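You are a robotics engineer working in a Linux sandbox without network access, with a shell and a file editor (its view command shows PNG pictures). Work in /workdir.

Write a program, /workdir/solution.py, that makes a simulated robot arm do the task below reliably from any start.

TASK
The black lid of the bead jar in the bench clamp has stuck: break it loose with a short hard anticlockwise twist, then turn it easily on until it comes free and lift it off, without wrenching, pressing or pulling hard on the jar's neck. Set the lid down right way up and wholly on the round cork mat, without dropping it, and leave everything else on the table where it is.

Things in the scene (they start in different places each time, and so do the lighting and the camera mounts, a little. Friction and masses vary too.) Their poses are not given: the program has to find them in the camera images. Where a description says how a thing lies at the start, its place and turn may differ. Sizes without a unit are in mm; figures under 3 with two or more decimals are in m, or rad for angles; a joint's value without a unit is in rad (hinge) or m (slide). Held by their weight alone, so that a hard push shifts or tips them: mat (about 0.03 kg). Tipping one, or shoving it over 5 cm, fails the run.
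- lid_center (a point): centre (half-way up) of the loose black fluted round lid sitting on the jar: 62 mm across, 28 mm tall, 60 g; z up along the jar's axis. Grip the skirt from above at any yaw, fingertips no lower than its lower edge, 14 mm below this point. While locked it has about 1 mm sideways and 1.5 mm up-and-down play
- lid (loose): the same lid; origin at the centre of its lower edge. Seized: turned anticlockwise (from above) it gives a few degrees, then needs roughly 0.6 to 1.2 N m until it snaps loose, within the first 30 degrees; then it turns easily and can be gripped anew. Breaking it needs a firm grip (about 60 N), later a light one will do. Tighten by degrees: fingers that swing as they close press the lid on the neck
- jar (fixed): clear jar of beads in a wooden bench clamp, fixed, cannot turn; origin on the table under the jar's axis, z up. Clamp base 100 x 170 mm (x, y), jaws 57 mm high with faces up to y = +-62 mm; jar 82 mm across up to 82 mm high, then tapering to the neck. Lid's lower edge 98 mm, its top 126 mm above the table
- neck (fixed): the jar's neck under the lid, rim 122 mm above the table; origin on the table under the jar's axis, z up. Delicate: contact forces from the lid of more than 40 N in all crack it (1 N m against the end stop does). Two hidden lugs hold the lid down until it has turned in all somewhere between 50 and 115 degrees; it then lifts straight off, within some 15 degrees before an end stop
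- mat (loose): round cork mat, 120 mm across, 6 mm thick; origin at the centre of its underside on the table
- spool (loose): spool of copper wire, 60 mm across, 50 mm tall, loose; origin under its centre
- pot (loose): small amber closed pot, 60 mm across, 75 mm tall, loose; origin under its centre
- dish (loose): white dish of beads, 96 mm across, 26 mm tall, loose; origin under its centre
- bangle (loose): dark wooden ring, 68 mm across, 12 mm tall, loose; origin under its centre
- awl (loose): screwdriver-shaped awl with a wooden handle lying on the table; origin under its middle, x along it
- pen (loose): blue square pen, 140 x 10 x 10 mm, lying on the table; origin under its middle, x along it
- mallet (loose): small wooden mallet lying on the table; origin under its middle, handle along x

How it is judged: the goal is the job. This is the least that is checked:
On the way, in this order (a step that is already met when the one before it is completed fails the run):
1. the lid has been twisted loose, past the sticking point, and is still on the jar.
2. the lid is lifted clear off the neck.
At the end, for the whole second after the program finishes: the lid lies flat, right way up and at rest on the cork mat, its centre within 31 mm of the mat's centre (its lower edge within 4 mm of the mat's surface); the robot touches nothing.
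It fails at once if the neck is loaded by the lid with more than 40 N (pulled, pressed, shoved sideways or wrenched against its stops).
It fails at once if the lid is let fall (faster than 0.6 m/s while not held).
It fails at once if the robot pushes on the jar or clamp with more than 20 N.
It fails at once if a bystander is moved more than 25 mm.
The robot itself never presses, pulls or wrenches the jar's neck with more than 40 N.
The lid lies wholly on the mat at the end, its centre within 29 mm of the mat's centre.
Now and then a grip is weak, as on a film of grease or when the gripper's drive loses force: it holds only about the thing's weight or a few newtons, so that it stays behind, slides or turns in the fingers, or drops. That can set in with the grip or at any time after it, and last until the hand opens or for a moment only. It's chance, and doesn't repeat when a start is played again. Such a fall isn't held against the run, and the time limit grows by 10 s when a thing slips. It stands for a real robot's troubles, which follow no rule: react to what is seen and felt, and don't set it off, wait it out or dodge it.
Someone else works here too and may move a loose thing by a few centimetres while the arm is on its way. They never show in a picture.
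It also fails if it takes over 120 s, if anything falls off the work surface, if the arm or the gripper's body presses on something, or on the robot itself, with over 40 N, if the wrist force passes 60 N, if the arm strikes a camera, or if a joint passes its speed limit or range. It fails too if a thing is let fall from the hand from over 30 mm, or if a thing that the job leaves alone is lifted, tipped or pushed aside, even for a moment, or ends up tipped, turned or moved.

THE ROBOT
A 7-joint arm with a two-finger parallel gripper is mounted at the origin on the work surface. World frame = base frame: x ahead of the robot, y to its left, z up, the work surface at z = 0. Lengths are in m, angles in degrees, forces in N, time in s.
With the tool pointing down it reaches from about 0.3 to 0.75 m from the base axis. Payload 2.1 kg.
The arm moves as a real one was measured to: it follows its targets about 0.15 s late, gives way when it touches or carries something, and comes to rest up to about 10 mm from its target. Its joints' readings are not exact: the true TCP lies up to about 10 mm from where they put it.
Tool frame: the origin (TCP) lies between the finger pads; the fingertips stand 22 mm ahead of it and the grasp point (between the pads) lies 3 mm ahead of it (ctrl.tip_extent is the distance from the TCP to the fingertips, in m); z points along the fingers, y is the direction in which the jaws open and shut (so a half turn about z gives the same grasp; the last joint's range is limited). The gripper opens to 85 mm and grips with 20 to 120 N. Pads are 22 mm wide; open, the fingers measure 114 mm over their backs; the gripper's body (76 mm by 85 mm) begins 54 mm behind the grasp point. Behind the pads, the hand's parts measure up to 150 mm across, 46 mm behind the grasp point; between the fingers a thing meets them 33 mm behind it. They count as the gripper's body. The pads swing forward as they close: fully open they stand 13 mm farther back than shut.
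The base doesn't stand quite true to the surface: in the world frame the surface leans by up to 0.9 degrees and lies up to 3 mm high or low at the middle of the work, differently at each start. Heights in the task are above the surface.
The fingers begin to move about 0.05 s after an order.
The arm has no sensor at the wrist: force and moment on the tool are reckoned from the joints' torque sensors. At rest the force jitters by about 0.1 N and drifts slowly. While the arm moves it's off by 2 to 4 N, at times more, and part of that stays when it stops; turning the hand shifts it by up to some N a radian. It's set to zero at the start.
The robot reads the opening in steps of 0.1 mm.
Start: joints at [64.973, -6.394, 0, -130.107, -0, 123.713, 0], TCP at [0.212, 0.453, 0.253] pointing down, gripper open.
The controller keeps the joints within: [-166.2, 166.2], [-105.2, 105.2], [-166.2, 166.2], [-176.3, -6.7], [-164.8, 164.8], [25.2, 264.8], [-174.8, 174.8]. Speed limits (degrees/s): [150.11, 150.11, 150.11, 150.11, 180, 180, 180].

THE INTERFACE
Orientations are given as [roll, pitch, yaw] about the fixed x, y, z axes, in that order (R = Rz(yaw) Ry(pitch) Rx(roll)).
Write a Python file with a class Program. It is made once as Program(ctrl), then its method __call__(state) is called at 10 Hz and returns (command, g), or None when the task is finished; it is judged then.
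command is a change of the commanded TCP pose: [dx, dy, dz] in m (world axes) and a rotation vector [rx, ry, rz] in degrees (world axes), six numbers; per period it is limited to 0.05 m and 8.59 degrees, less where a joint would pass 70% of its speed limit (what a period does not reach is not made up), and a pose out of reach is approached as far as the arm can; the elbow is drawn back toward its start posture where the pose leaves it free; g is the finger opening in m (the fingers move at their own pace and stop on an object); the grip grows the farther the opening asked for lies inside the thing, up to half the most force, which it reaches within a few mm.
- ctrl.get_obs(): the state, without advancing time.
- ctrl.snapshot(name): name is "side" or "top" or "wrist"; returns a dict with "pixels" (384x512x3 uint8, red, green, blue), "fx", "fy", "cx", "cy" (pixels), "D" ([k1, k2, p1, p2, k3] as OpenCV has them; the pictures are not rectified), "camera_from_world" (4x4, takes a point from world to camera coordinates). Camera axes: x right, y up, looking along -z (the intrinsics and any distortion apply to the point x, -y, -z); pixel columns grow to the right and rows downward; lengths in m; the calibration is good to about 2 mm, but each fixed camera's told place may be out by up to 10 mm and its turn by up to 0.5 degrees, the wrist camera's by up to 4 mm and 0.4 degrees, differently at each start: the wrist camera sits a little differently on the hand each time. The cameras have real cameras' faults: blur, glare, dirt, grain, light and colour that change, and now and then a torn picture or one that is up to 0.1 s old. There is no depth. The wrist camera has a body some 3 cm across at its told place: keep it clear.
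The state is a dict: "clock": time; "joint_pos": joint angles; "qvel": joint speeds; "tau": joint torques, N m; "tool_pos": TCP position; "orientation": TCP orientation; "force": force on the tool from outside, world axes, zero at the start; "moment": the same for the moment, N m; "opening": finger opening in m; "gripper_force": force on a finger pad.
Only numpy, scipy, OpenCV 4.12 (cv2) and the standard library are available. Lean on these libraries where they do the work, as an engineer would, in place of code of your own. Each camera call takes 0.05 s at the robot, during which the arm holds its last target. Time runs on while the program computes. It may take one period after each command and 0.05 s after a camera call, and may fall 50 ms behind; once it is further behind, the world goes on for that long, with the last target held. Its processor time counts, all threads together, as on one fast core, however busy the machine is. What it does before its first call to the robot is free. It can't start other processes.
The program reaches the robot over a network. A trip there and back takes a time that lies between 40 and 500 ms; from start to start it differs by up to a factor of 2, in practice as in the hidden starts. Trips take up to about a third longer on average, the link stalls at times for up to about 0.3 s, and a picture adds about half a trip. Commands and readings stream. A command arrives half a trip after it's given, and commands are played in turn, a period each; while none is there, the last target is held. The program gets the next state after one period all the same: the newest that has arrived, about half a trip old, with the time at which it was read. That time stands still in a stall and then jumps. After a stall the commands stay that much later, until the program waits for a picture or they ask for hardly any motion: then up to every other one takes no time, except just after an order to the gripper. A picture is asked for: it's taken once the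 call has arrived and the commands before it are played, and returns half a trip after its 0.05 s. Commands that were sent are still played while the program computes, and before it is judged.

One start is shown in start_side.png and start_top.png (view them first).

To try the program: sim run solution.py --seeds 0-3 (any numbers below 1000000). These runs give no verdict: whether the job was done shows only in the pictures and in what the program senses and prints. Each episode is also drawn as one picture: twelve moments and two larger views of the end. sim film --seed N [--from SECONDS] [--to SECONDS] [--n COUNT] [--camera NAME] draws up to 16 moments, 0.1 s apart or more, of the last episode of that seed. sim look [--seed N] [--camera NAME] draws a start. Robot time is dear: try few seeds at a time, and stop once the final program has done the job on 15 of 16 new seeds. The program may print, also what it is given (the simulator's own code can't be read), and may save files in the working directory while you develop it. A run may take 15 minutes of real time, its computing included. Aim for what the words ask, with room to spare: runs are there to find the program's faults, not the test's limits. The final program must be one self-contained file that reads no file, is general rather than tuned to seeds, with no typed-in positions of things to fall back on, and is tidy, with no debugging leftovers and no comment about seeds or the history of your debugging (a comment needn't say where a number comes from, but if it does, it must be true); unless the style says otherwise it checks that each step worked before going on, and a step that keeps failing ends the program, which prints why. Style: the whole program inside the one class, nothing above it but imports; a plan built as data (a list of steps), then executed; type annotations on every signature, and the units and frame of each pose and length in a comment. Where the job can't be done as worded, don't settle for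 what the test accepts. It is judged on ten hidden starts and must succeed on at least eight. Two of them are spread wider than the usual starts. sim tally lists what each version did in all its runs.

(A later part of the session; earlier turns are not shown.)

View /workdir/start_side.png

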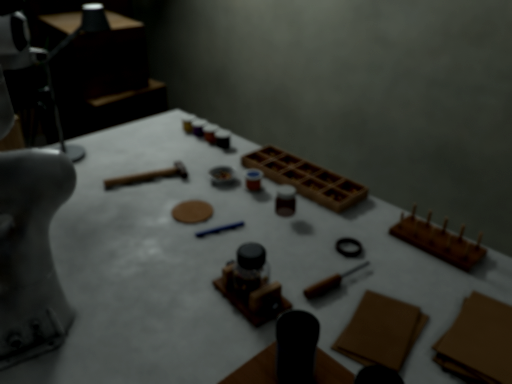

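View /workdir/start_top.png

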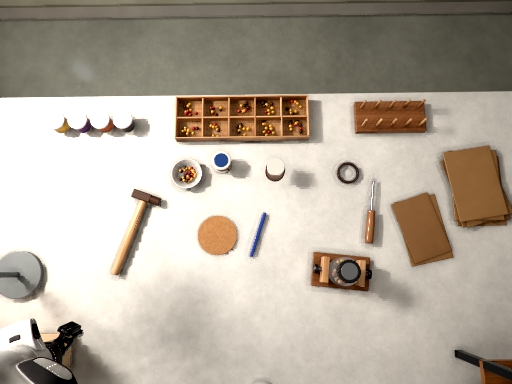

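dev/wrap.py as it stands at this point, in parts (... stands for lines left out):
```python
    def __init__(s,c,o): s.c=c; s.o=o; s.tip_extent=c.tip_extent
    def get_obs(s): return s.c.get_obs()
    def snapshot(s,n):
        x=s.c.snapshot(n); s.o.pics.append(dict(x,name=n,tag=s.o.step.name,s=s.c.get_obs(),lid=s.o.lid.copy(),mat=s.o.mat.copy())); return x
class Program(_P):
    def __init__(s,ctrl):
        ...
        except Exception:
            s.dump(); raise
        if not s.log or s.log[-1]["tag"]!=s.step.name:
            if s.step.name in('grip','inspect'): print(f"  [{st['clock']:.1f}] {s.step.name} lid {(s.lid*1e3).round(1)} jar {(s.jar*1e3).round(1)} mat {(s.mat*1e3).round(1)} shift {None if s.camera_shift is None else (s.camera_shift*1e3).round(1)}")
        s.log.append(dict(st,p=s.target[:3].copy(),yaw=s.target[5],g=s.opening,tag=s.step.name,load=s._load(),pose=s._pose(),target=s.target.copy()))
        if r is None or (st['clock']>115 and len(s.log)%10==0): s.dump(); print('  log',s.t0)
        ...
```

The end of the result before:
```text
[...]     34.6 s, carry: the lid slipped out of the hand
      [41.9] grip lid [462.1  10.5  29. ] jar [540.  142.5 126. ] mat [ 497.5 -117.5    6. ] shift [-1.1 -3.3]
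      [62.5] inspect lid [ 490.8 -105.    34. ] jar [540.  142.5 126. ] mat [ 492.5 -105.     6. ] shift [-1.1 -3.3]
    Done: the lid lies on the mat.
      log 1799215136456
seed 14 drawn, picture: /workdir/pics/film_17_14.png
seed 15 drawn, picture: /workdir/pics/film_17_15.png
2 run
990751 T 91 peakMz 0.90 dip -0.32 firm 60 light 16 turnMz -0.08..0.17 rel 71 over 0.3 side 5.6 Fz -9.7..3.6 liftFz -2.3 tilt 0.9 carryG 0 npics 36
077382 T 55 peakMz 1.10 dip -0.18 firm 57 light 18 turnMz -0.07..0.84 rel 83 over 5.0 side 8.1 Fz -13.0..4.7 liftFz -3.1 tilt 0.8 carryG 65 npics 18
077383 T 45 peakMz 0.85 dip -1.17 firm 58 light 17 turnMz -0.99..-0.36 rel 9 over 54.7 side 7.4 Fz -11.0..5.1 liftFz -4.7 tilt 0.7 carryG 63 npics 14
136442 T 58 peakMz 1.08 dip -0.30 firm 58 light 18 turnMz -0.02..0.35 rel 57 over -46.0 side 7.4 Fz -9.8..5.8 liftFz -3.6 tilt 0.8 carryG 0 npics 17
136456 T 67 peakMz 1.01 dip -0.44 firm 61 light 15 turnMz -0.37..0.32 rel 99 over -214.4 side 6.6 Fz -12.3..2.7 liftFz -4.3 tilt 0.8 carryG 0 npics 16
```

```bash
cd /workdir; python3 - <<'E'
import pickle,cv2,numpy as np
log,pics=pickle.load(open(f'data/r_1799214990751.pkl','rb'))
for i,p in enumerate(pics): print(i,p['name'],p['tag'],round(p['s']['clock'],1),p['lid'].round(3))
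sv=[i for i,p in enumerate(pics) if p['tag']=='survey'][1:]
ims=[pics[i]['pixels'][:,:,::-1] for i in (sv[0],sv[0]+1,sv[1]+1,sv[-1]+1,-6,-1)]
cv2.imwrite('/tmp/w2.png',np.vstack([np.hstack([cv2.resize(i,None,fx=1.3,fy=1.3) for i in ims[k:k+3]]) for k in (0,3)]))
E
python3 dev/pl.py 1799215077383 /tmp/p.png; python3 dev/pl.py 1799215077382 /tmp/p2.png
```

View /tmp/w2.png

View /tmp/p.png

View /tmp/p2.png

```text
0 top survey 0.2 [0. 0. 0.]
1 wrist sight lid 4.0 [ 0.555 -0.02   0.126]
2 wrist sight lid 4.5 [ 0.555 -0.02   0.126]
3 wrist sight lid 7.2 [ 0.555 -0.02   0.126]
4 wrist sight lid 7.7 [ 0.555 -0.02   0.126]
5 wrist carry 33.0 [ 0.572 -0.026  0.126]
6 wrist carry 33.5 [ 0.572 -0.026  0.126]
7 wrist survey 37.6 [ 0.572 -0.026  0.126]
8 wrist sight lid 41.2 [ 0.718 -0.222  0.028]
9 wrist sight lid 41.7 [ 0.718 -0.222  0.028]
10 wrist sight lid 42.1 [ 0.718 -0.222  0.028]
11 wrist sight lid 42.6 [ 0.718 -0.222  0.028]
12 wrist sight lid 43.1 [ 0.718 -0.222  0.028]
13 wrist survey 46.6 [ 0.718 -0.222  0.028]
14 wrist sight lid 49.9 [ 0.72  -0.218  0.028]
15 wrist sight lid 50.4 [ 0.72  -0.218  0.028]
16 wrist sight lid 50.8 [ 0.72  -0.218  0.028]
17 wrist sight lid 51.4 [ 0.72  -0.218  0.028]
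18 wrist sight lid 51.8 [ 0.72  -0.218  0.028]
19 wrist survey 55.2 [ 0.72  -0.218  0.028]
20 wrist sight lid 58.2 [ 0.715 -0.225  0.028]
21 wrist sight lid 58.6 [ 0.715 -0.225  0.028]
22 wrist sight lid 59.0 [ 0.715 -0.225  0.028]
23 wrist sight lid 59.5 [ 0.715 -0.225  0.028]
24 wrist sight lid 60.0 [ 0.715 -0.225  0.028]
25 wrist survey 62.9 [ 0.715 -0.225  0.028]
26 wrist sight lid 65.8 [0.542 0.258 0.028]
27 wrist sight lid 66.3 [0.542 0.258 0.028]
28 wrist carry 78.9 [0.548 0.271 0.013]
29 wrist carry 79.4 [0.548 0.271 0.013]
30 wrist carry 81.6 [0.548 0.271 0.013]
31 wrist carry 82.0 [0.548 0.271 0.013]
32 wrist inspect 90.1 [0.555 0.178 0.034]
33 wrist inspect 90.6 [0.555 0.178 0.034]
34 wrist inspect 91.4 [0.551 0.177 0.032]
35 wrist inspect 91.9 [0.551 0.177 0.032]
```

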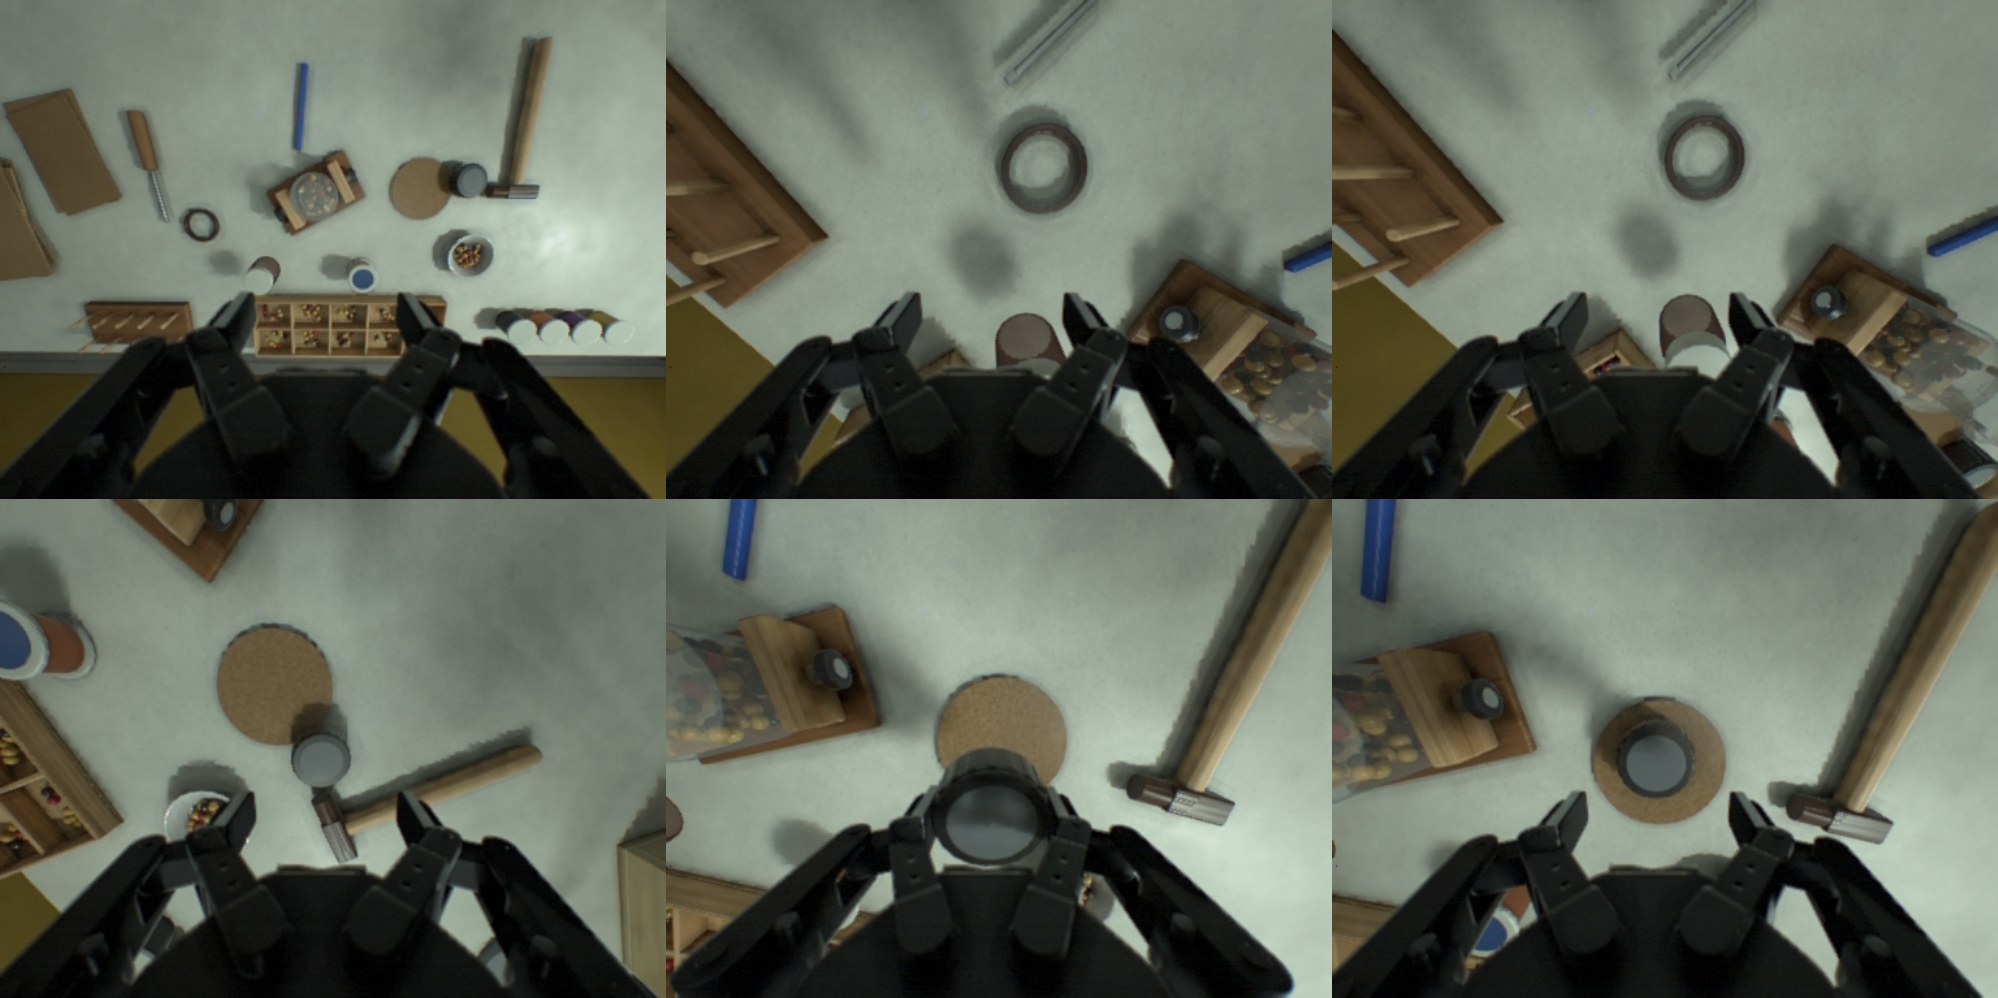

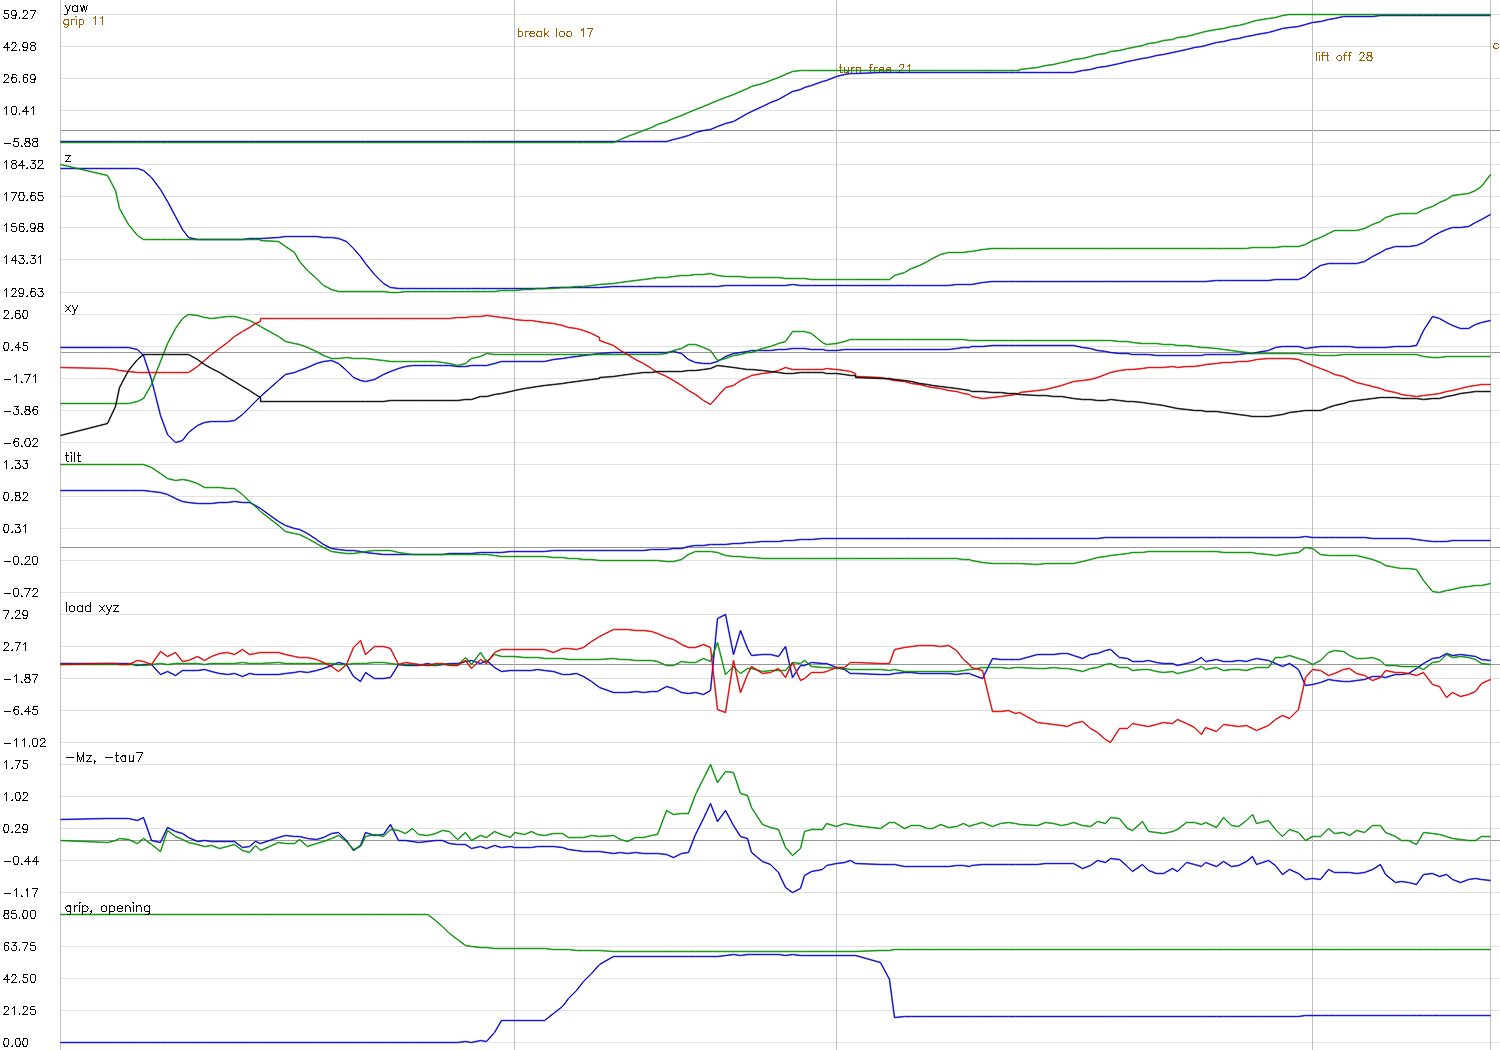

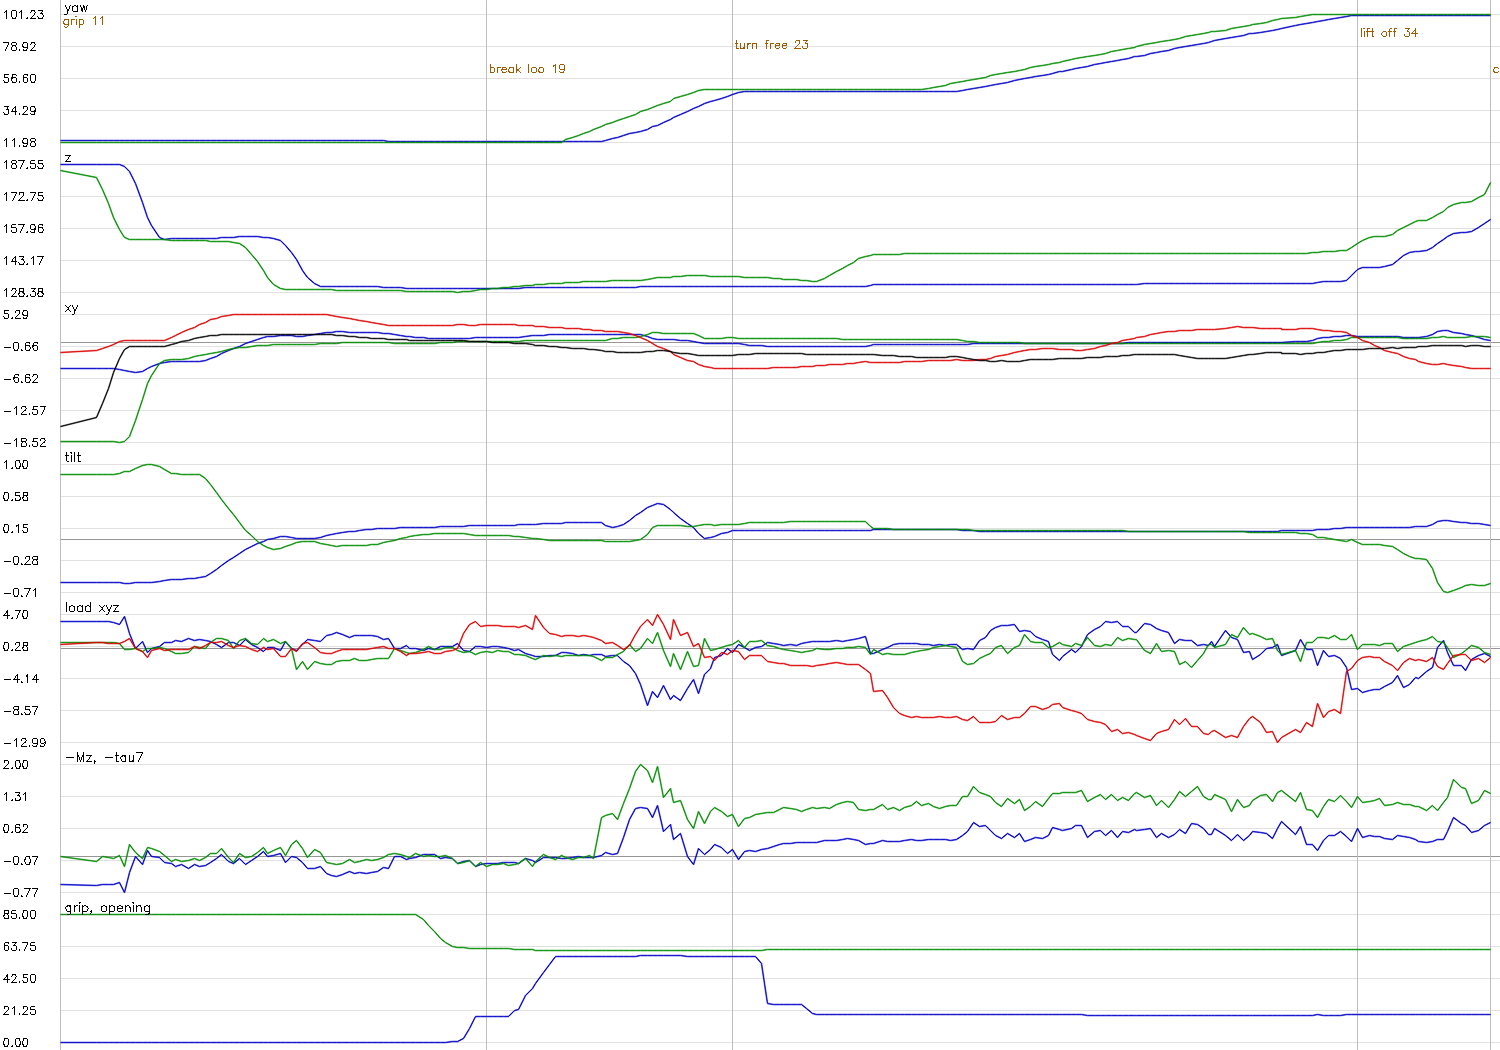

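```bash
cd /workdir; cat > solution.py <<'E'
from collections import Counter, deque
from functools import partial
from itertools import count, cycle
from typing import Any, Callable, Generator, Iterator, NamedTuple, Optional

import cv2
import numpy as np
from scipy.optimize import least_squares
from scipy.spatial.transform import Rotation


class Program:
    """Twist the stuck lid off the bead jar and set it down on the cork mat."""

    # Units and frames, unless a comment says otherwise:
    # - lengths are in m, angles in degrees, forces in N, moments in N m;
    # - a point is [x, y, z] in the world frame, m;
    # - a pose is the TCP's [x, y, z, lean about x, lean about y, yaw] in the world frame, m and degrees,
    #   with the fingers pointing straight down at zero lean;
    # - a view is a camera's snapshot; a cell is the side of one pixel of a plan view, m.
    # Methods that move the robot are generators: they yield once for every 0.1 s control period.

    class Setback(Exception):
        """A step did not work; the message says why."""

    class Step(NamedTuple):
        name: str
        action: Callable[[], Iterator[None]]
        fallback: str  # the step to go back to after a setback
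        laden: bool = False  # the lid has to stay in the hand throughout

    # The things: sizes in m, tops in m above the work surface.
    LID_RADIUS = 0.031
    LID_DISC_RADIUS = 0.0235  # the grey disc on the lid's top
    LID_HEIGHT = 0.028
    LID_TOP_ON_JAR = 0.126
    MAT_RADIUS = 0.060
    MAT_TOP = 0.006
    MAT_TOLERANCE = 0.018  # m from the lid's centre to the mat's; it would overhang from 0.029 on

    # The part of the bench that is searched: centre and half extent, world [x, y], m.
    BENCH_CENTRE = np.array([0.53, 0.0])
    BENCH_HALF = np.array([0.29, 0.46])
    # Poses from which the wrist camera looks over the bench.
    OVERVIEWS = np.array([[0.61, 0.0, 0.38, 0.0, 0.0, 0.0], [0.66, 0.06, 0.34, 0.0, 0.0, 0.0]])
    TRAVEL_HEIGHT = 0.19  # world z of the TCP, m, at which a held lid clears the jar

    # The hand.
    OPEN = 0.085  # finger opening, m
    GRIP_DEPTH = 0.001  # m of the TCP below the lid's top: fingertips about 10 mm above its lower edge
    WRIST_LEVER = 0.22  # m: reported moment per N of sideways force at the fingers
    LIGHT_GRIP = 16.0  # N on a pad
    FIRM_GRIP = 60.0  # N on a pad
    PULL_LEAD = 0.014  # m of the target above the TCP: the soft arm then pulls with about 10 N
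    MAX_LOAD = 22.0  # N on the lid at which a step is broken off

    MAX_SETBACKS = 4  # of any one step

    def __init__(self, ctrl: Any) -> None:
        self.ctrl = ctrl
        self.state = ctrl.get_obs()
        self.target = self._upright(self.state["tool_pos"], self.state["orientation"][2])  # pose to be commanded
        self.sent = self.target.copy()  # pose commanded so far
        self.opening = self.OPEN  # finger opening to be commanded, m
        self.load_zero = np.zeros(4)  # see _load
        self.heights: deque = deque(maxlen=6)  # the TCP's latest world z, m

        self.lid = np.zeros(3)  # point: centre of the lid's top, where last seen or set down
        self.mat: Optional[np.ndarray] = None  # point: centre of the mat's top
        self.jar: Optional[np.ndarray] = None  # point: where the lid's top is while on the jar
        self.first_view: Optional[dict] = None  # the bench from above, before anything is touched
        self.overviews = cycle(self.OVERVIEWS)
        self.camera_shift: Optional[np.ndarray] = None  # wrist camera from its told place, tool frame, m
        self.grip_height = 0.0  # the TCP's world z when it took hold, m
        self.twisted = False  # a twist has been tried, so the lid may have turned
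        self.loose = False  # the lid has been felt to turn easily

        self.plan = [
            self.Step("survey", self._survey, fallback="survey"),
            self.Step("sight lid", self._sight_lid, fallback="survey"),
            self.Step("grip", self._grip, fallback="sight lid"),
            self.Step("break loose", self._break_loose, fallback="sight lid"),
            self.Step("turn free", self._turn_free, fallback="sight lid"),
            self.Step("lift off", self._lift_off, fallback="sight lid"),
            self.Step("carry", self._carry, fallback="carry", laden=True),
            self.Step("set down", self._set_down, fallback="carry", laden=True),
            self.Step("inspect", self._inspect, fallback="inspect"),
            self.Step("check place", self._check_place, fallback="sight lid"),
        ]
        self.step = self.plan[0]
        self.setbacks: Counter = Counter()
        self.running = self._execute()

    def __call__(self, state: dict) -> Optional[tuple[np.ndarray, float]]:
        self.state = state
        self.heights.append(state["tool_pos"][2])
        try:
            next(self.running)
        except StopIteration:
            return None
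        turn = self._rotation(self.target) * self._rotation(self.sent).inv()
        command = np.r_[self.target[:3] - self.sent[:3], turn.as_rotvec(degrees=True)]  # world axes, m and degrees
        self.sent = self.target.copy()
        return command, float(self.opening)

    def _execute(self) -> Iterator[None]:
        """Work through the plan, going back after a setback."""
        names = [step.name for step in self.plan]
        index = 0
        while index < len(self.plan):
            self.step = self.plan[index]
            fallback = self.step.fallback
            try:
                for _ in self.step.action():
                    yield
                    if self.step.laden and not self._holding():
                        fallback = "survey"
                        raise self.Setback("the lid slipped out of the hand")
                index += 1
            except self.Setback as setback:
                print(f"{self.state['clock']:.1f} s, {self.step.name}: {setback}")
                self.setbacks[self.step.name] += 1
                if self.setbacks[self.step.name] >= self.MAX_SETBACKS:
                    print(f"Giving up: the step '{self.step.name}' keeps failing.")
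                    return
                index = names.index(fallback)
        print(f"Done: the lid lies {1000 * self._miss():.0f} mm from the mat's centre.")

    # ---------------------------------------------------------------- steps

    def _survey(self) -> Iterator[None]:
        """Find the lid and the mat: at first with the top camera, on any later try with the wrist camera."""
        if self.first_view is None:
            view = self.first_view = self._snapshot("top")
        else:
            yield from self._let_go()
            yield from self._travel(next(self.overviews))
            yield from self._hold(4)
            view = self._snapshot("wrist")
        mat = self._find_mat(view, self.BENCH_CENTRE, self.BENCH_HALF)  # point
        if mat is not None:
            self.mat = mat
        if not self.twisted:
            self.jar = self._find_jar(view)
        if self.jar is None or self.mat is None:
            raise self.Setback(f"the {'jar' if self.jar is None else 'mat'} is not to be seen")
        fallen = self._find_fallen_lid(view) if self.twisted else None  # point
        self.lid = self.jar if fallen is None else fallen

    def _sight_lid(self) -> Iterator[None]:
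        """Hover over the lid and measure its place with the wrist camera."""
        yield from self._let_go()
        yaw = self._bearing(self.lid) if self._on_jar() else self._clear_yaw(self.lid)
        if self.camera_shift is not None:
            self.lid = yield from self._sight_lid_at(yaw)
            return
        # A quarter turn of the hand between two sightings tells how the camera really sits on it.
        first = yield from self._sight_lid_at(yaw + 90.0)  # point
        first_axes = self._rotation(self.target).as_matrix()
        second = yield from self._sight_lid_at(yaw)  # point
        second_axes = self._rotation(self.target).as_matrix()
        shift = np.r_[np.linalg.solve((first_axes - second_axes)[:2, :2], (second - first)[:2]), 0.0]  # tool frame, m
        if np.linalg.norm(shift) > 0.012:
            raise self.Setback("two sightings of the lid disagree")
        self.camera_shift = shift
        self.lid = second + second_axes @ shift

    def _grip(self) -> Iterator[None]:
        """Lower the open hand round the lid's skirt and close it lightly."""
        top = max(self.lid[2], self.LID_HEIGHT)  # world z, m; a tilted lid can look lower than it is
        grasp = self._upright(np.r_[self.lid[:2], top - self.GRIP_DEPTH], self.target[5])  # pose
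        above = self._raised(grasp, 0.022)  # pose with the fingertips still clear of the lid
        yield from self._move(above, speed=0.08)
        yield from self._settle(above, tolerance=0.002)
        yield from self._move(self.target + grasp - above, speed=0.04)
        yield from self._settle(grasp, tolerance=0.0012)
        self._tare()
        self.grip_height = self._pose()[2]
        for margin, periods in ((0.002, 5), (-0.0007, 5), (-0.0007, 7)):  # m of opening beyond the lid's width
            yield from self._set_fingers(2 * self.LID_RADIUS + margin, periods)
        yield from self._squeeze(self.LIGHT_GRIP)
        if not self._holding() or abs(self.state["opening"] - 2 * self.LID_RADIUS) > 0.0025:
            raise self.Setback("the lid is not between the fingers")

    def _break_loose(self) -> Iterator[None]:
        """With a firm grip, twist through the sticking point, which lies in the first 30 degrees."""
        if self.loose or not self._on_jar():
            return
        yield from self._squeeze(self.FIRM_GRIP)
        if self.twisted:  # how far it has turned already is unknown, so feel for the lugs all the way
            yield from self._turn_under_pull(most=35.0, max_torque=np.inf)
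            return
        self.twisted = True
        start, rest, peak = self._pose()[5], self._load()[3], 0.0  # degrees, N m, N m
        for _ in range(40):
            peak = max(peak, rest - self._load()[3])
            if self._pose()[5] - start > 32.0:
                break
            self.target[5] = min(self.target[5] + 1.5, start + 36.0)
            self._comply()
            yield
        if peak < 0.35:
            raise self.Setback("the fingers turned without the lid")

    def _turn_free(self) -> Iterator[None]:
        """With a light grip, turn on until the lugs let the lid rise."""
        if not self._on_jar() or self._has_risen():
            return
        yield from self._squeeze(self.LIGHT_GRIP)
        start = self._pose()[5]  # degrees
        yield from self._turn_under_pull(most=100.0, max_torque=0.45)
        self.loose = self._has_risen() and self._pose()[5] - start > 30.0
        if not self._has_risen():
            raise self.Setback("the lid does not come free")

    def _lift_off(self) -> Iterator[None]:
        """Draw the lid straight up until it is clear, giving way sideways."""
        clear = self.grip_height + (0.030 if self._on_jar() else 0.008)  # the TCP's world z, m
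        for _ in range(60):
            if not self._holding():
                raise self.Setback("the lid stayed behind")
            if self._pose()[2] > clear:
                self.loose = True
                return
            self._comply(pull=True)
            yield
        raise self.Setback("the lid does not lift")

    def _carry(self) -> Iterator[None]:
        """Take the lid to just above the mat, looking twice in case the mat has been moved."""
        self.opening = 2 * self.LID_RADIUS - 0.003  # m: a firm grip
        yaw = self._clear_yaw(self.mat)
        # World [x, y], m: a little past the mat, the lid hides less of it from the camera.
        past = 0.022 * np.array([np.cos(np.radians(yaw)), np.sin(np.radians(yaw))])
        retreat = 0.03 * self.setbacks["carry"]  # m up: a wider view for another try
        for height, reach in ((self.TRAVEL_HEIGHT, 0.12), (0.07, 0.07)):  # the TCP's world z and the search range, m
            yield from self._travel(self._upright(np.r_[self.mat[:2] + past, height + retreat], yaw))
            self.mat = yield from self._sight_mat(reach)

    def _set_down(self) -> Iterator[None]:
        """Lower the lid until the mat is felt to carry it."""
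        above = self._upright(self.mat + [0.0, 0.0, 0.055], self.target[5])  # pose
        yield from self._move(above, speed=0.08)
        yield from self._settle(above, tolerance=0.004)
        self._tare()
        for period in count():
            stopped = period > 10 and self.heights[-3] - self.heights[-1] < 0.001  # under 1 mm in two periods
            if stopped and self._load()[2] > 4.0:
                break
            if self.target[2] < self.MAT_TOP - 0.010:
                raise self.Setback("nothing is felt under the lid")
            self.target[2] -= 0.0012  # world z, m
            yield
        self.target[2] += 0.005  # world z, m: ease the pressure
        self.lid = np.r_[self._pose()[:2], self.MAT_TOP + self.LID_HEIGHT]

    def _inspect(self) -> Iterator[None]:
        """Let go, draw back and look at the mat and the lid, which is recognised only right way up."""
        yield from self._let_go()
        self.lid = yield from self._sight_lid_at(self.target[5])
        self.mat = yield from self._sight_mat(reach=0.07)

    def _check_place(self) -> Iterator[None]:
        """Make sure that the lid lies wholly on the mat."""
        if self._miss() > self.MAT_TOLERANCE:
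            raise self.Setback(f"the lid lies {1000 * self._miss():.0f} mm from the mat's centre")
        yield

    def _miss(self) -> float:
        """Level distance from the lid's centre to the mat's, m."""
        return float(np.linalg.norm(self.lid[:2] - self.mat[:2]))

    # ---------------------------------------------------------------- feeling

    def _pose(self) -> np.ndarray:
        """The measured pose, its yaw unwrapped to lie near the target's."""
        fingers = Rotation.from_euler("xyz", self.state["orientation"], degrees=True).apply([0.0, 0.0, 1.0])
        yaw = self.target[5] + (self.state["orientation"][2] - self.target[5] + 180.0) % 360.0 - 180.0
        return np.r_[self.state["tool_pos"], np.degrees([fingers[1], -fingers[0]]), yaw]

    def _load(self) -> np.ndarray:
        """[Fx, Fy, Fz, Mz] on the hand since the last tare: world axes, N and N m.

        The sideways forces are taken from the moments, which are the steadier reading.
        """
        mx, my, mz = self.state["moment"]
        return np.array([-my / self.WRIST_LEVER, mx / self.WRIST_LEVER, self.state["force"][2], mz]) - self.load_zero

    def _tare(self) -> None:
        """Take the present load for zero."""
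        self.load_zero = self.load_zero + self._load()

    def _holding(self) -> bool:
        """Something presses on the pads or keeps them half a mm farther apart than asked."""
        return self.state["gripper_force"] > 2.0 or self.state["opening"] > self.opening + 0.0005

    def _on_jar(self) -> bool:
        """The lid was last seen at the height of the jar's neck."""
        return self.lid[2] > self.LID_TOP_ON_JAR - self.LID_HEIGHT

    def _has_risen(self) -> bool:
        """The hand has come up by 6 mm, well beyond the locked lid's play."""
        return self._pose()[2] - self.grip_height > 0.006

    def _comply(self, pull: bool = False) -> None:
        """Shift the target a little to take the load off the lid, but for a gentle pull up if asked."""
        load, pose = self._load(), self._pose()
        if np.linalg.norm(load[:3]) > self.MAX_LOAD:
            raise self.Setback("the load on the lid is too high")
        lead = self.target[:3] - pose[:3]  # world axes, m
        wanted = np.clip(lead + 0.00008 * load[:3], -0.007, 0.007)  # m; bounded, as the force readings drift
        if pull:
            wanted[2] = self.PULL_LEAD
        self.target[:3] += np.clip(wanted - lead, -0.0008, [0.0008, 0.0008, 0.0015])  # m in a period
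        self.target[3:5] -= 0.06 * (self.target[3:5] + pose[3:5])  # keeps the hand upright without forcing it

    def _pull(self, periods: int) -> Iterator[None]:
        """Pull gently without turning, to let a free lid rise."""
        for _ in range(periods):
            if self._has_risen():
                return
            self._comply(pull=True)
            yield

    def _turn_under_pull(self, most: float, max_torque: float) -> Iterator[None]:
        """Turn anticlockwise by up to `most` degrees, or until the lid rises or resists with `max_torque`, N m.

        The turn is slow and goes on only while the lugs hold the lid down, so it halts short of the end stop.
        """
        yield from self._pull(18)
        start = self._pose()[5]  # degrees
        torques = deque([-self._load()[3]] * 20, maxlen=20)  # N m; their median follows the reading's drift
        for _ in range(int(2.2 * most)):
            if self._has_risen() or self._pose()[5] - start > most:
                return
            torques.append(-self._load()[3])
            if min(list(torques)[-3:]) - np.median(torques) > max_torque:
                self.target[5] = self._pose()[5] - 5.0  # degrees: back off
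                yield from self._pull(25)
                return
            held_down = self.heights[-1] - self.heights[0] < 0.0006  # m risen in half a second
            if held_down and self.target[5] - self._pose()[5] < 6.5:  # degrees still on their way to the arm
                self.target[5] += 0.8
            self._comply(pull=True)
            yield

    # ---------------------------------------------------------------- fingers

    def _set_fingers(self, opening: float, periods: int) -> Iterator[None]:
        """Ramp the finger opening to `opening`, m, giving way to the pads' swing."""
        for between in np.linspace(self.opening, opening, periods + 1)[1:]:
            self.opening = between
            self._comply()
            yield

    def _squeeze(self, force: float) -> Iterator[None]:
        """Tighten or ease the grip by degrees to about `force`, N."""
        narrowest = 2 * self.LID_RADIUS - 0.005  # opening, m, beyond which the grip grows no more
        for _ in range(3):
            excess = self.state["gripper_force"] - force
            if abs(excess) < 5.0:
                return
            if excess > 0.0:  # easing takes off about 45 N for each mm
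                yield from self._set_fingers(self.state["opening"] + excess / 45e3, 2)
            else:  # tightening adds about 21 N for each mm asked
                yield from self._set_fingers(max(self.opening + excess / 21e3, narrowest), 1 + int(-excess / 6.0))
            yield from self._set_fingers(self.opening, 7)

    def _let_go(self) -> Iterator[None]:
        """Open the hand without a jolt, first putting back a lid that is partly lifted off the jar."""
        if self.opening == self.OPEN:
            return
        while self._on_jar() and self._holding() and self.target[2] > self.grip_height and self._load()[2] < 4.0:
            self.target[2] -= 0.0015  # world z, m
            yield
        self.target = self._upright(np.r_[self._pose()[:2], self.target[2]], self._pose()[5])
        for between in np.linspace(self.state["opening"], 2 * self.LID_RADIUS + 0.003, 5):  # opening, m
            self.opening = between
            yield
        self.opening = self.OPEN
        yield from self._hold(4)

    # ---------------------------------------------------------------- motion

    @staticmethod
    def _rotation(pose: np.ndarray) -> Rotation:
        """World from tool."""
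        lean = Rotation.from_rotvec([pose[3], pose[4], 0.0], degrees=True)
        return lean * Rotation.from_euler("xyz", [180.0, 0.0, pose[5]], degrees=True)

    @staticmethod
    def _upright(point: np.ndarray, yaw: float) -> np.ndarray:
        """The pose at `point` with the fingers straight down."""
        return np.r_[point, 0.0, 0.0, yaw]

    @staticmethod
    def _raised(pose: np.ndarray, rise: float) -> np.ndarray:
        """`pose` moved along world z by `rise`, m."""
        return pose + [0.0, 0.0, rise, 0.0, 0.0, 0.0]

    @staticmethod
    def _bearing(point: np.ndarray) -> float:
        """The yaw at which the last joint is in mid range over `point`."""
        return float(np.degrees(np.arctan2(point[1], point[0])))

    @staticmethod
    def _hold(periods: int) -> Iterator[None]:
        """Keep the target as it is."""
        for _ in range(periods):
            yield

    def _move(self, goal: np.ndarray, speed: float) -> Iterator[None]:
        """Ease the target along a straight line to the pose `goal`, at up to `speed`, m/s, and 75 degrees/s."""
        start, way = self.target.copy(), goal - self.target  # pose and change of pose
        seconds = np.pi / 2 * max(np.linalg.norm(way[:3]) / speed, abs(way[5]) / 75.0, 0.1)
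        for phase in np.linspace(0.0, np.pi, int(np.ceil(10 * seconds)) + 1)[1:]:
            self.target = start + way * (1.0 - np.cos(phase)) / 2.0
            yield

    def _travel(self, goal: np.ndarray) -> Iterator[None]:
        """Go to the pose `goal`: up first, and over everything on the bench if it lies 30 mm aside or is turned."""
        aside = np.linalg.norm(goal[:2] - self.target[:2]) > 0.03 or abs(goal[5] - self.target[5]) > 5.0
        level = self.TRAVEL_HEIGHT if aside else goal[2]  # world z, m
        if self.target[2] < level:
            yield from self._move(self._raised(self.target, level - self.target[2]), speed=0.15)
        yield from self._move(self._raised(goal, max(level - goal[2], 0.0)), speed=0.35 if aside else 0.15)
        if goal[2] < level:
            yield from self._move(goal, speed=0.15)

    def _settle(self, goal: np.ndarray, tolerance: float) -> Iterator[None]:
        """Trim the target until the arm rests upright and within `tolerance`, m, of the pose `goal`."""
        max_lean = 300.0 * tolerance  # degrees
        self._tare()
        for period in range(36):
            if self._load()[2] > 9.0:
                self.target[2] = self._pose()[2] + 0.005  # world z, m: stop pressing
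                raise self.Setback("something is in the hand's way")
            if period >= 6:  # by now the readings have caught up with the last move
                error = goal - self._pose()
                if np.linalg.norm(error[:3]) < tolerance and np.linalg.norm(error[3:5]) < max_lean:
                    return
                self.target[:5] += 0.12 * error[:5]
            yield
        if np.linalg.norm(goal[:3] - self._pose()[:3]) > tolerance + 0.003:
            raise self.Setback("the arm does not reach its place")

    # ---------------------------------------------------------------- looking

    def _snapshot(self, camera: str) -> dict:
        """A view, with "last_row" added: the pixel row from which the hand hides the scene."""
        view = dict(self.ctrl.snapshot(camera))
        view["last_row"] = view["pixels"].shape[0]
        if camera == "wrist":
            view["last_row"] = view["cy"] + (35.0 if self.opening == self.OPEN else 0.0)
            if self.camera_shift is not None:
                correction = np.eye(4)  # a shift in the world frame, m
                correction[:3, 3] = -self._rotation(self.target).apply(self.camera_shift)
                view["camera_from_world"] = view["camera_from_world"] @ correction
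        return view

    def _look(self, find: Callable[[dict], Optional[np.ndarray]], what: str,
              tolerance: float) -> Generator[None, None, np.ndarray]:
        """Return the point that `find` gives in two wrist views alike, to within `tolerance`, m."""
        yield from self._hold(3)
        points: list[np.ndarray] = []
        for _ in range(5):
            yield
            point = find(self._snapshot("wrist"))
            if point is None:
                continue
            for earlier in points:
                if np.linalg.norm(point - earlier) < tolerance:
                    return (point + earlier) / 2.0
            points.append(point)
        raise self.Setback(f"the wrist camera does not see the {what}")

    def _sight_lid_at(self, yaw: float) -> Generator[None, None, np.ndarray]:
        """Hover over the lid at `yaw` and return the point at the centre of its top."""
        height = 0.06 + 0.02 * self.setbacks[self.step.name]  # m above the lid: a new angle for another try
        yield from self._travel(self._upright(self.lid + [0.0, 0.0, height], yaw))
        return (yield from self._look(partial(self._measure_lid, guess=self.lid), "lid", tolerance=0.003))

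    def _sight_mat(self, reach: float) -> Generator[None, None, np.ndarray]:
        """Return the point at the centre of the mat, sought up to `reach`, m, from where it was last seen."""
        find = partial(self._find_mat, centre=self.mat[:2], half=np.full(2, reach))
        return (yield from self._look(find, "mat", tolerance=0.004))

    def _clear_yaw(self, point: np.ndarray) -> float:
        """The yaw at which the hand, low over `point`, has the fewest things beside its fingers."""
        image, _, places = self._plan_view(self.first_view, point[:2], np.full(2, 0.11), height=0.04, cell=0.0025)
        clutter = np.abs(self._edges(image))
        offsets = (places - point[:2]) @ [1.0, 1.0j]  # x + iy from `point`, world axes, m

        def cost(turn: float) -> float:
            tool = offsets * np.exp(-1j * np.radians(self._bearing(point) + turn))  # the same along the hand's axes, m
            beside = (np.abs(tool.real) < 0.03) & (np.abs(tool.imag) > 0.03) & (np.abs(tool.imag) < 0.10)
            return float(clutter[beside].mean()) + 0.0006 * abs(turn)

        return self._bearing(point) + min(range(-75, 91, 15), key=cost)

    # ---------------------------------------------------------------- finding things in a view

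    def _find_mat(self, view: dict, centre: np.ndarray, half: np.ndarray) -> Optional[np.ndarray]:
        """The point in the middle of a brown disc of the mat's size, about world [x, y] = `centre` +- `half`, m."""
        cell = 0.0025  # m, as are the radii below
        image, seen, places = self._plan_view(view, centre, half + self.MAT_RADIUS, self.MAT_TOP, cell)
        cork = self._ring_mean(self._warmth(image, seen).clip(0.0, 1.0), seen, 0.042 / cell, 0.054 / cell)
        return self._best(self._roundness(image, seen, self.MAT_RADIUS / cell) * cork, places, self.MAT_TOP, 0.55)

    def _find_jar(self, view: dict) -> Optional[np.ndarray]:
        """The point on top of a dark disc of the lid's size that has the wooden clamp about it."""
        cell = 0.0025  # m, as are the radii below
        image, seen, places = self._plan_view(view, self.BENCH_CENTRE, self.BENCH_HALF, self.LID_TOP_ON_JAR, cell)
        dark = self._darkness(image, seen, 0.15)
        wood = self._ring_mean(self._warmth(image, seen).clip(0.0, 1.0) * dark, seen, 0.040 / cell, 0.065 / cell)
        score = (self._roundness(image, seen, self.LID_RADIUS / cell) * np.minimum(wood / 0.35, 1.0)
                 * self._ring_mean(dark, seen, 0.0, self.LID_RADIUS / cell))
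        return self._best(score, places, self.LID_TOP_ON_JAR, 0.3)

    def _find_fallen_lid(self, view: dict) -> Optional[np.ndarray]:
        """The point on top of a grey disc with a black rim on the bench, where nothing round lay at first."""
        cell = 0.0025  # m, as are the radii below
        area = (self.BENCH_CENTRE, self.BENCH_HALF, self.LID_HEIGHT, cell)
        image, seen, places = self._plan_view(self.first_view, *area)
        round_before = cv2.dilate(self._roundness(image, seen, self.LID_RADIUS / cell), np.ones((13, 13), np.uint8))
        free = (round_before < 0.7) & (np.linalg.norm(places - self.jar[:2], axis=2) > 0.075)
        image, seen, _ = self._plan_view(view, *area)
        in_full_view = cv2.erode(seen, np.ones((21, 21), np.uint8))
        grey = self._darkness(image, seen, 0.3) * np.clip(3.0 - np.abs(self._warmth(image, seen)), 0.0, 1.0)
        middle = self._ring_mean(grey, seen, 0.0, 0.018 / cell)
        rim = self._ring_mean(self._darkness(image, seen, 0.45), seen, 0.025 / cell, 0.029 / cell)
        score = self._lid_outline(image, seen, cell) * middle * rim * free * in_full_view
        return self._best(score, places, self.LID_HEIGHT, 0.42)

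    def _measure_lid(self, view: dict, guess: np.ndarray) -> Optional[np.ndarray]:
        """The point at the centre of the lid's top, from the grey disc on it, near the point `guess`."""
        cell = 0.0015  # m
        image, seen, places = self._plan_view(view, guess[:2], np.full(2, 0.075), guess[2], cell)
        lid = self._best(self._lid_outline(image, seen, cell), places, guess[2], 0.35)  # point
        if lid is None:
            return None
        eye = np.linalg.inv(view["camera_from_world"])[:3, 3]  # point
        for band in (0.004, 0.003):  # m
            circle, agreeing = self._fit_disc(view, lid, band)
            # The disc's apparent size gives its distance from the camera.
            lid = eye + (lid + np.r_[circle[:2], 0.0] - eye) * self.LID_DISC_RADIUS / circle[2]
        return lid if agreeing >= 0.7 and abs(lid[2] - guess[2]) < 0.025 else None

    def _fit_disc(self, view: dict, point: np.ndarray, band: float) -> tuple[np.ndarray, float]:
        """Fit the edge of the lid's disc, sought within `band`, m, of where it would be about `point`.

        Returns the circle's [x, y, radius] from `point` (world axes, m) and the share of the edge that agrees.
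        """
        cell, reach, rays = 0.00025, 130, 72  # m, pixels, a count
        image, _, _ = self._plan_view(view, point[:2], np.full(2, reach * cell), point[2], cell)
        grey = cv2.GaussianBlur(image.mean(axis=2), (0, 0), 2.0)
        polar = cv2.warpPolar(grey, (reach, rays), (reach, reach), reach, cv2.INTER_LINEAR)
        angles, radii = np.arange(rays) * 2 * np.pi / rays, cell * np.arange(reach)  # rad, m
        near = np.abs(radii - self.LID_DISC_RADIUS) <= band
        darkening = radii[near][np.gradient(polar, axis=1)[:, near].argmin(axis=1)]  # m along each ray
        edge = darkening[:, None] * np.c_[np.cos(angles), np.sin(angles)]  # [x, y] from `point`, world axes, m

        def misses(circle: np.ndarray) -> np.ndarray:
            return np.linalg.norm(edge - circle[:2], axis=1) - circle[2]  # m

        fit = least_squares(misses, [0.0, 0.0, self.LID_DISC_RADIUS], loss="cauchy", f_scale=0.0006)
        return fit.x, float(np.mean(np.abs(fit.fun) < 0.0012))

    # ---------------------------------------------------------------- image tools

    @staticmethod
    def _plan_view(view: dict, centre: np.ndarray, half: np.ndarray, height: float,
                   cell: float) -> tuple[np.ndarray, np.ndarray, np.ndarray]:
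        """Project a view on the plane world z = `height`, over world [x, y] = `centre` +- `half`, all in m.

        Returns the image, a mask of the pixels really seen, and each pixel's world [x, y], m.
        """
        cols, rows = 2 * np.round(half / cell).astype(int) + 1
        corner = centre - cell * np.array([cols // 2, rows // 2])  # world [x, y], m
        world_from_pixel = np.array([[cell, 0, corner[0]], [0, cell, corner[1]], [0, 0, height], [0, 0, 1]])
        camera_from_pixel = np.diag([1, -1, -1]) @ view["camera_from_world"][:3] @ world_from_pixel
        lens = np.array([[view["fx"], 0, view["cx"]], [0, view["fy"], view["cy"]], [0, 0, 1]])
        u, v = cv2.initUndistortRectifyMap(lens, np.asarray(view["D"], float), np.linalg.inv(camera_from_pixel),
                                           np.eye(3), (int(cols), int(rows)), cv2.CV_32FC1)
        pixels = view["pixels"].astype(np.float32)
        image = cv2.remap(pixels, u, v, cv2.INTER_LINEAR, borderMode=cv2.BORDER_REPLICATE)
        seen = (u >= 0) & (u < pixels.shape[1]) & (v >= 0) & (v < view["last_row"])
        places = corner + cell * np.dstack(np.meshgrid(np.arange(cols), np.arange(rows)))
        return image, seen.astype(np.float32), places

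    @staticmethod
    def _kernel_offsets(radius: float) -> np.ndarray:
        """Column + i row, in pixels from the middle, over a kernel that holds a circle of `radius` pixels."""
        steps = np.arange(-int(radius) - 3, int(radius) + 4)
        return steps[None, :] + 1j * steps[:, None]

    @staticmethod
    def _edges(image: np.ndarray) -> np.ndarray:
        """Complex edge map: magnitude near 1 on any edge clear of the grain, angle twice that of its normal."""
        smooth = cv2.GaussianBlur(image, (0, 0), 1.0)
        slope = (cv2.Sobel(smooth, -1, 1, 0) + 1j * cv2.Sobel(smooth, -1, 0, 1)) / 8.0
        energy = (np.abs(slope) ** 2).sum(axis=2)
        return (slope ** 2).sum(axis=2) / (energy + 4.0 * np.median(energy) + 1.0)

    def _roundness(self, image: np.ndarray, seen: np.ndarray, radius: float) -> np.ndarray:
        """How well, up to 1, the seen edges follow a circle of `radius` pixels about each pixel."""
        edges = seen * self._edges(image)
        offsets = self._kernel_offsets(radius)
        ring = np.exp(-0.5 * ((np.abs(offsets) - radius) / 0.8) ** 2)
        ring /= ring.sum()
        radial = ring * np.exp(2j * np.angle(offsets))
        match = cv2.filter2D(edges.real, -1, radial.real) + cv2.filter2D(edges.imag, -1, radial.imag)
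        return match / np.maximum(cv2.filter2D(seen, -1, ring), 0.4)

    def _lid_outline(self, image: np.ndarray, seen: np.ndarray, cell: float) -> np.ndarray:
        """How well, up to 1, the edges about each pixel follow the lid's rim and the disc within it."""
        return (self._roundness(image, seen, self.LID_RADIUS / cell)
                + self._roundness(image, seen, self.LID_DISC_RADIUS / cell)) / 2.0

    def _ring_mean(self, values: np.ndarray, seen: np.ndarray, inner: float, outer: float) -> np.ndarray:
        """Mean of the seen `values` from `inner` to `outer` pixels away from each pixel."""
        distance = np.abs(self._kernel_offsets(outer))
        ring = ((distance >= inner) & (distance <= outer)).astype(np.float32)
        return cv2.filter2D(values * seen, -1, ring) / np.maximum(cv2.filter2D(seen, -1, ring), 1.0)

    @staticmethod
    def _warmth(image: np.ndarray, seen: np.ndarray) -> np.ndarray:
        """0 where a pixel has the bench's hue, 1 or more where it is clearly browner, negative where bluer."""
        smooth = cv2.GaussianBlur(image, (0, 0), 1.5) + 8.0
        warmth = np.log(smooth[..., 0] / smooth[..., 2])
        return (warmth - np.quantile(warmth[seen > 0], 0.35)) / 0.12

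    @staticmethod
    def _darkness(image: np.ndarray, seen: np.ndarray, full: float) -> np.ndarray:
        """0 where a pixel is as bright as the bench, rising to 1 where it is darker by the share `full`."""
        grey = image.mean(axis=2)
        return np.clip((1.0 - grey / np.median(grey[seen > 0])) / full, 0.0, 1.0)

    @staticmethod
    def _best(score: np.ndarray, places: np.ndarray, height: float, least: float) -> Optional[np.ndarray]:
        """The point at world z = `height`, m, with the top score, if that reaches `least`."""
        _, best, _, (col, row) = cv2.minMaxLoc(score)
        return np.r_[places[row, col], height] if best >= least else None
E
python3 dev/detfall.py 2>&1| grep -v '^  ' | cut -c1-160; python3 dev/dettop.py
sed -i 's/mat {(s.mat\*1e3)/mat {(s.mat*1e3)/; s/mat=s.o.mat.copy()/mat=None if s.o.mat is None else s.o.mat.copy()/' dev/wrap.py
```

```text
679272 wrist lid (0.68, 0.28, array([0.68 , 0.222]), array([ 0.72 , -0.005])) mat (0.74, 0.46, array([0.638, 0.172]))
679378 wrist lid (0.7, 0.27, array([0.515, 0.232]), array([ 0.645, -0.268])) mat (0.76, 0.51, array([0.565, 0.17 ]))
679378 top lid (0.19, 0.13, array([0.7  , 0.022]), array([ 0.438, -0.35 ])) mat (0.59, 0.41, array([0.54 , 0.185]))
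679378 wrist lid (0.69, 0.3, array([0.515, 0.232]), array([ 0.645, -0.255])) mat (0.76, 0.51, array([0.565, 0.17 ]))
679426 wrist lid (0.85, 0.34, array([ 0.588, -0.075]), array([0.473, 0.09 ])) mat (0.86, 0.44, array([ 0.59 , -0.195]))
990751 wrist lid (0.39, 0.26, array([0.55 , 0.255]), array([ 0.72 , -0.222])) mat (0.75, 0.51, array([0.568, 0.167]))
990751 wrist lid (0.58, 0.38, array([0.55 , 0.255]), array([ 0.645, -0.268])) mat (0.72, 0.7, array([0.568, 0.17 ]))
990751 wrist lid (0.37, 0.31, array([0.55 , 0.252]), array([ 0.645, -0.255])) mat (0.74, 0.5, array([0.568, 0.167]))
990751 wrist lid (0.6, 0.32, array([0.55 , 0.255]), array([ 0.645, -0.265])) mat (0.74, 0.64, array([0.568, 0.17 ]))
077382 wrist lid (0.23, 0.19, array([0.475, 0.032]), array([ 0.683, -0.322])) mat (0.77, 0.39, array([ 0.605, -0.085]))
077383 wrist lid (0.26, 0.2, array([0.685, 0.037]), array([0.72 , 0.227])) mat (0.96, 0.43, array([0.545, 0.15 ]))
136442 wrist lid (0.8, 0.25, array([ 0.663, -0.112]), array([0.7  , 0.062])) mat (0.71, 0.43, array([ 0.597, -0.085]))
136456 wrist lid (0.86, 0.23, array([ 0.465, -0.008]), array([ 0.685, -0.01 ])) mat (0.93, 0.49, array([ 0.5 , -0.12]))
mat min 0.88 [(52, [0.9, 0.64, 0.55, -0.09]), (38, [0.89, 0.61, 0.64, -0.2]), (23, [0.95, 0.67, 0.56, -0.15]), (2, [0.91, 0.57, 0.5, -0.02]), (29, [0.93, 0.58, 0.42, 0.11]), (53, [0.95, 0.6, 0.53, 0.3])]
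jar min 0.65 [(9, [0.65, 0.48, 0.47, 0.17]), (8, [0.74, 0.52, 0.49, 0.2]), (12, [0.91, 0.68, 0.59, 0.14]), (60, [0.7, 0.47, 0.57, -0.18]), (28, [0.72, 0.49, 0.56, 0.17]), (50, [0.7, 0.45, 0.58, -0.2])]
```

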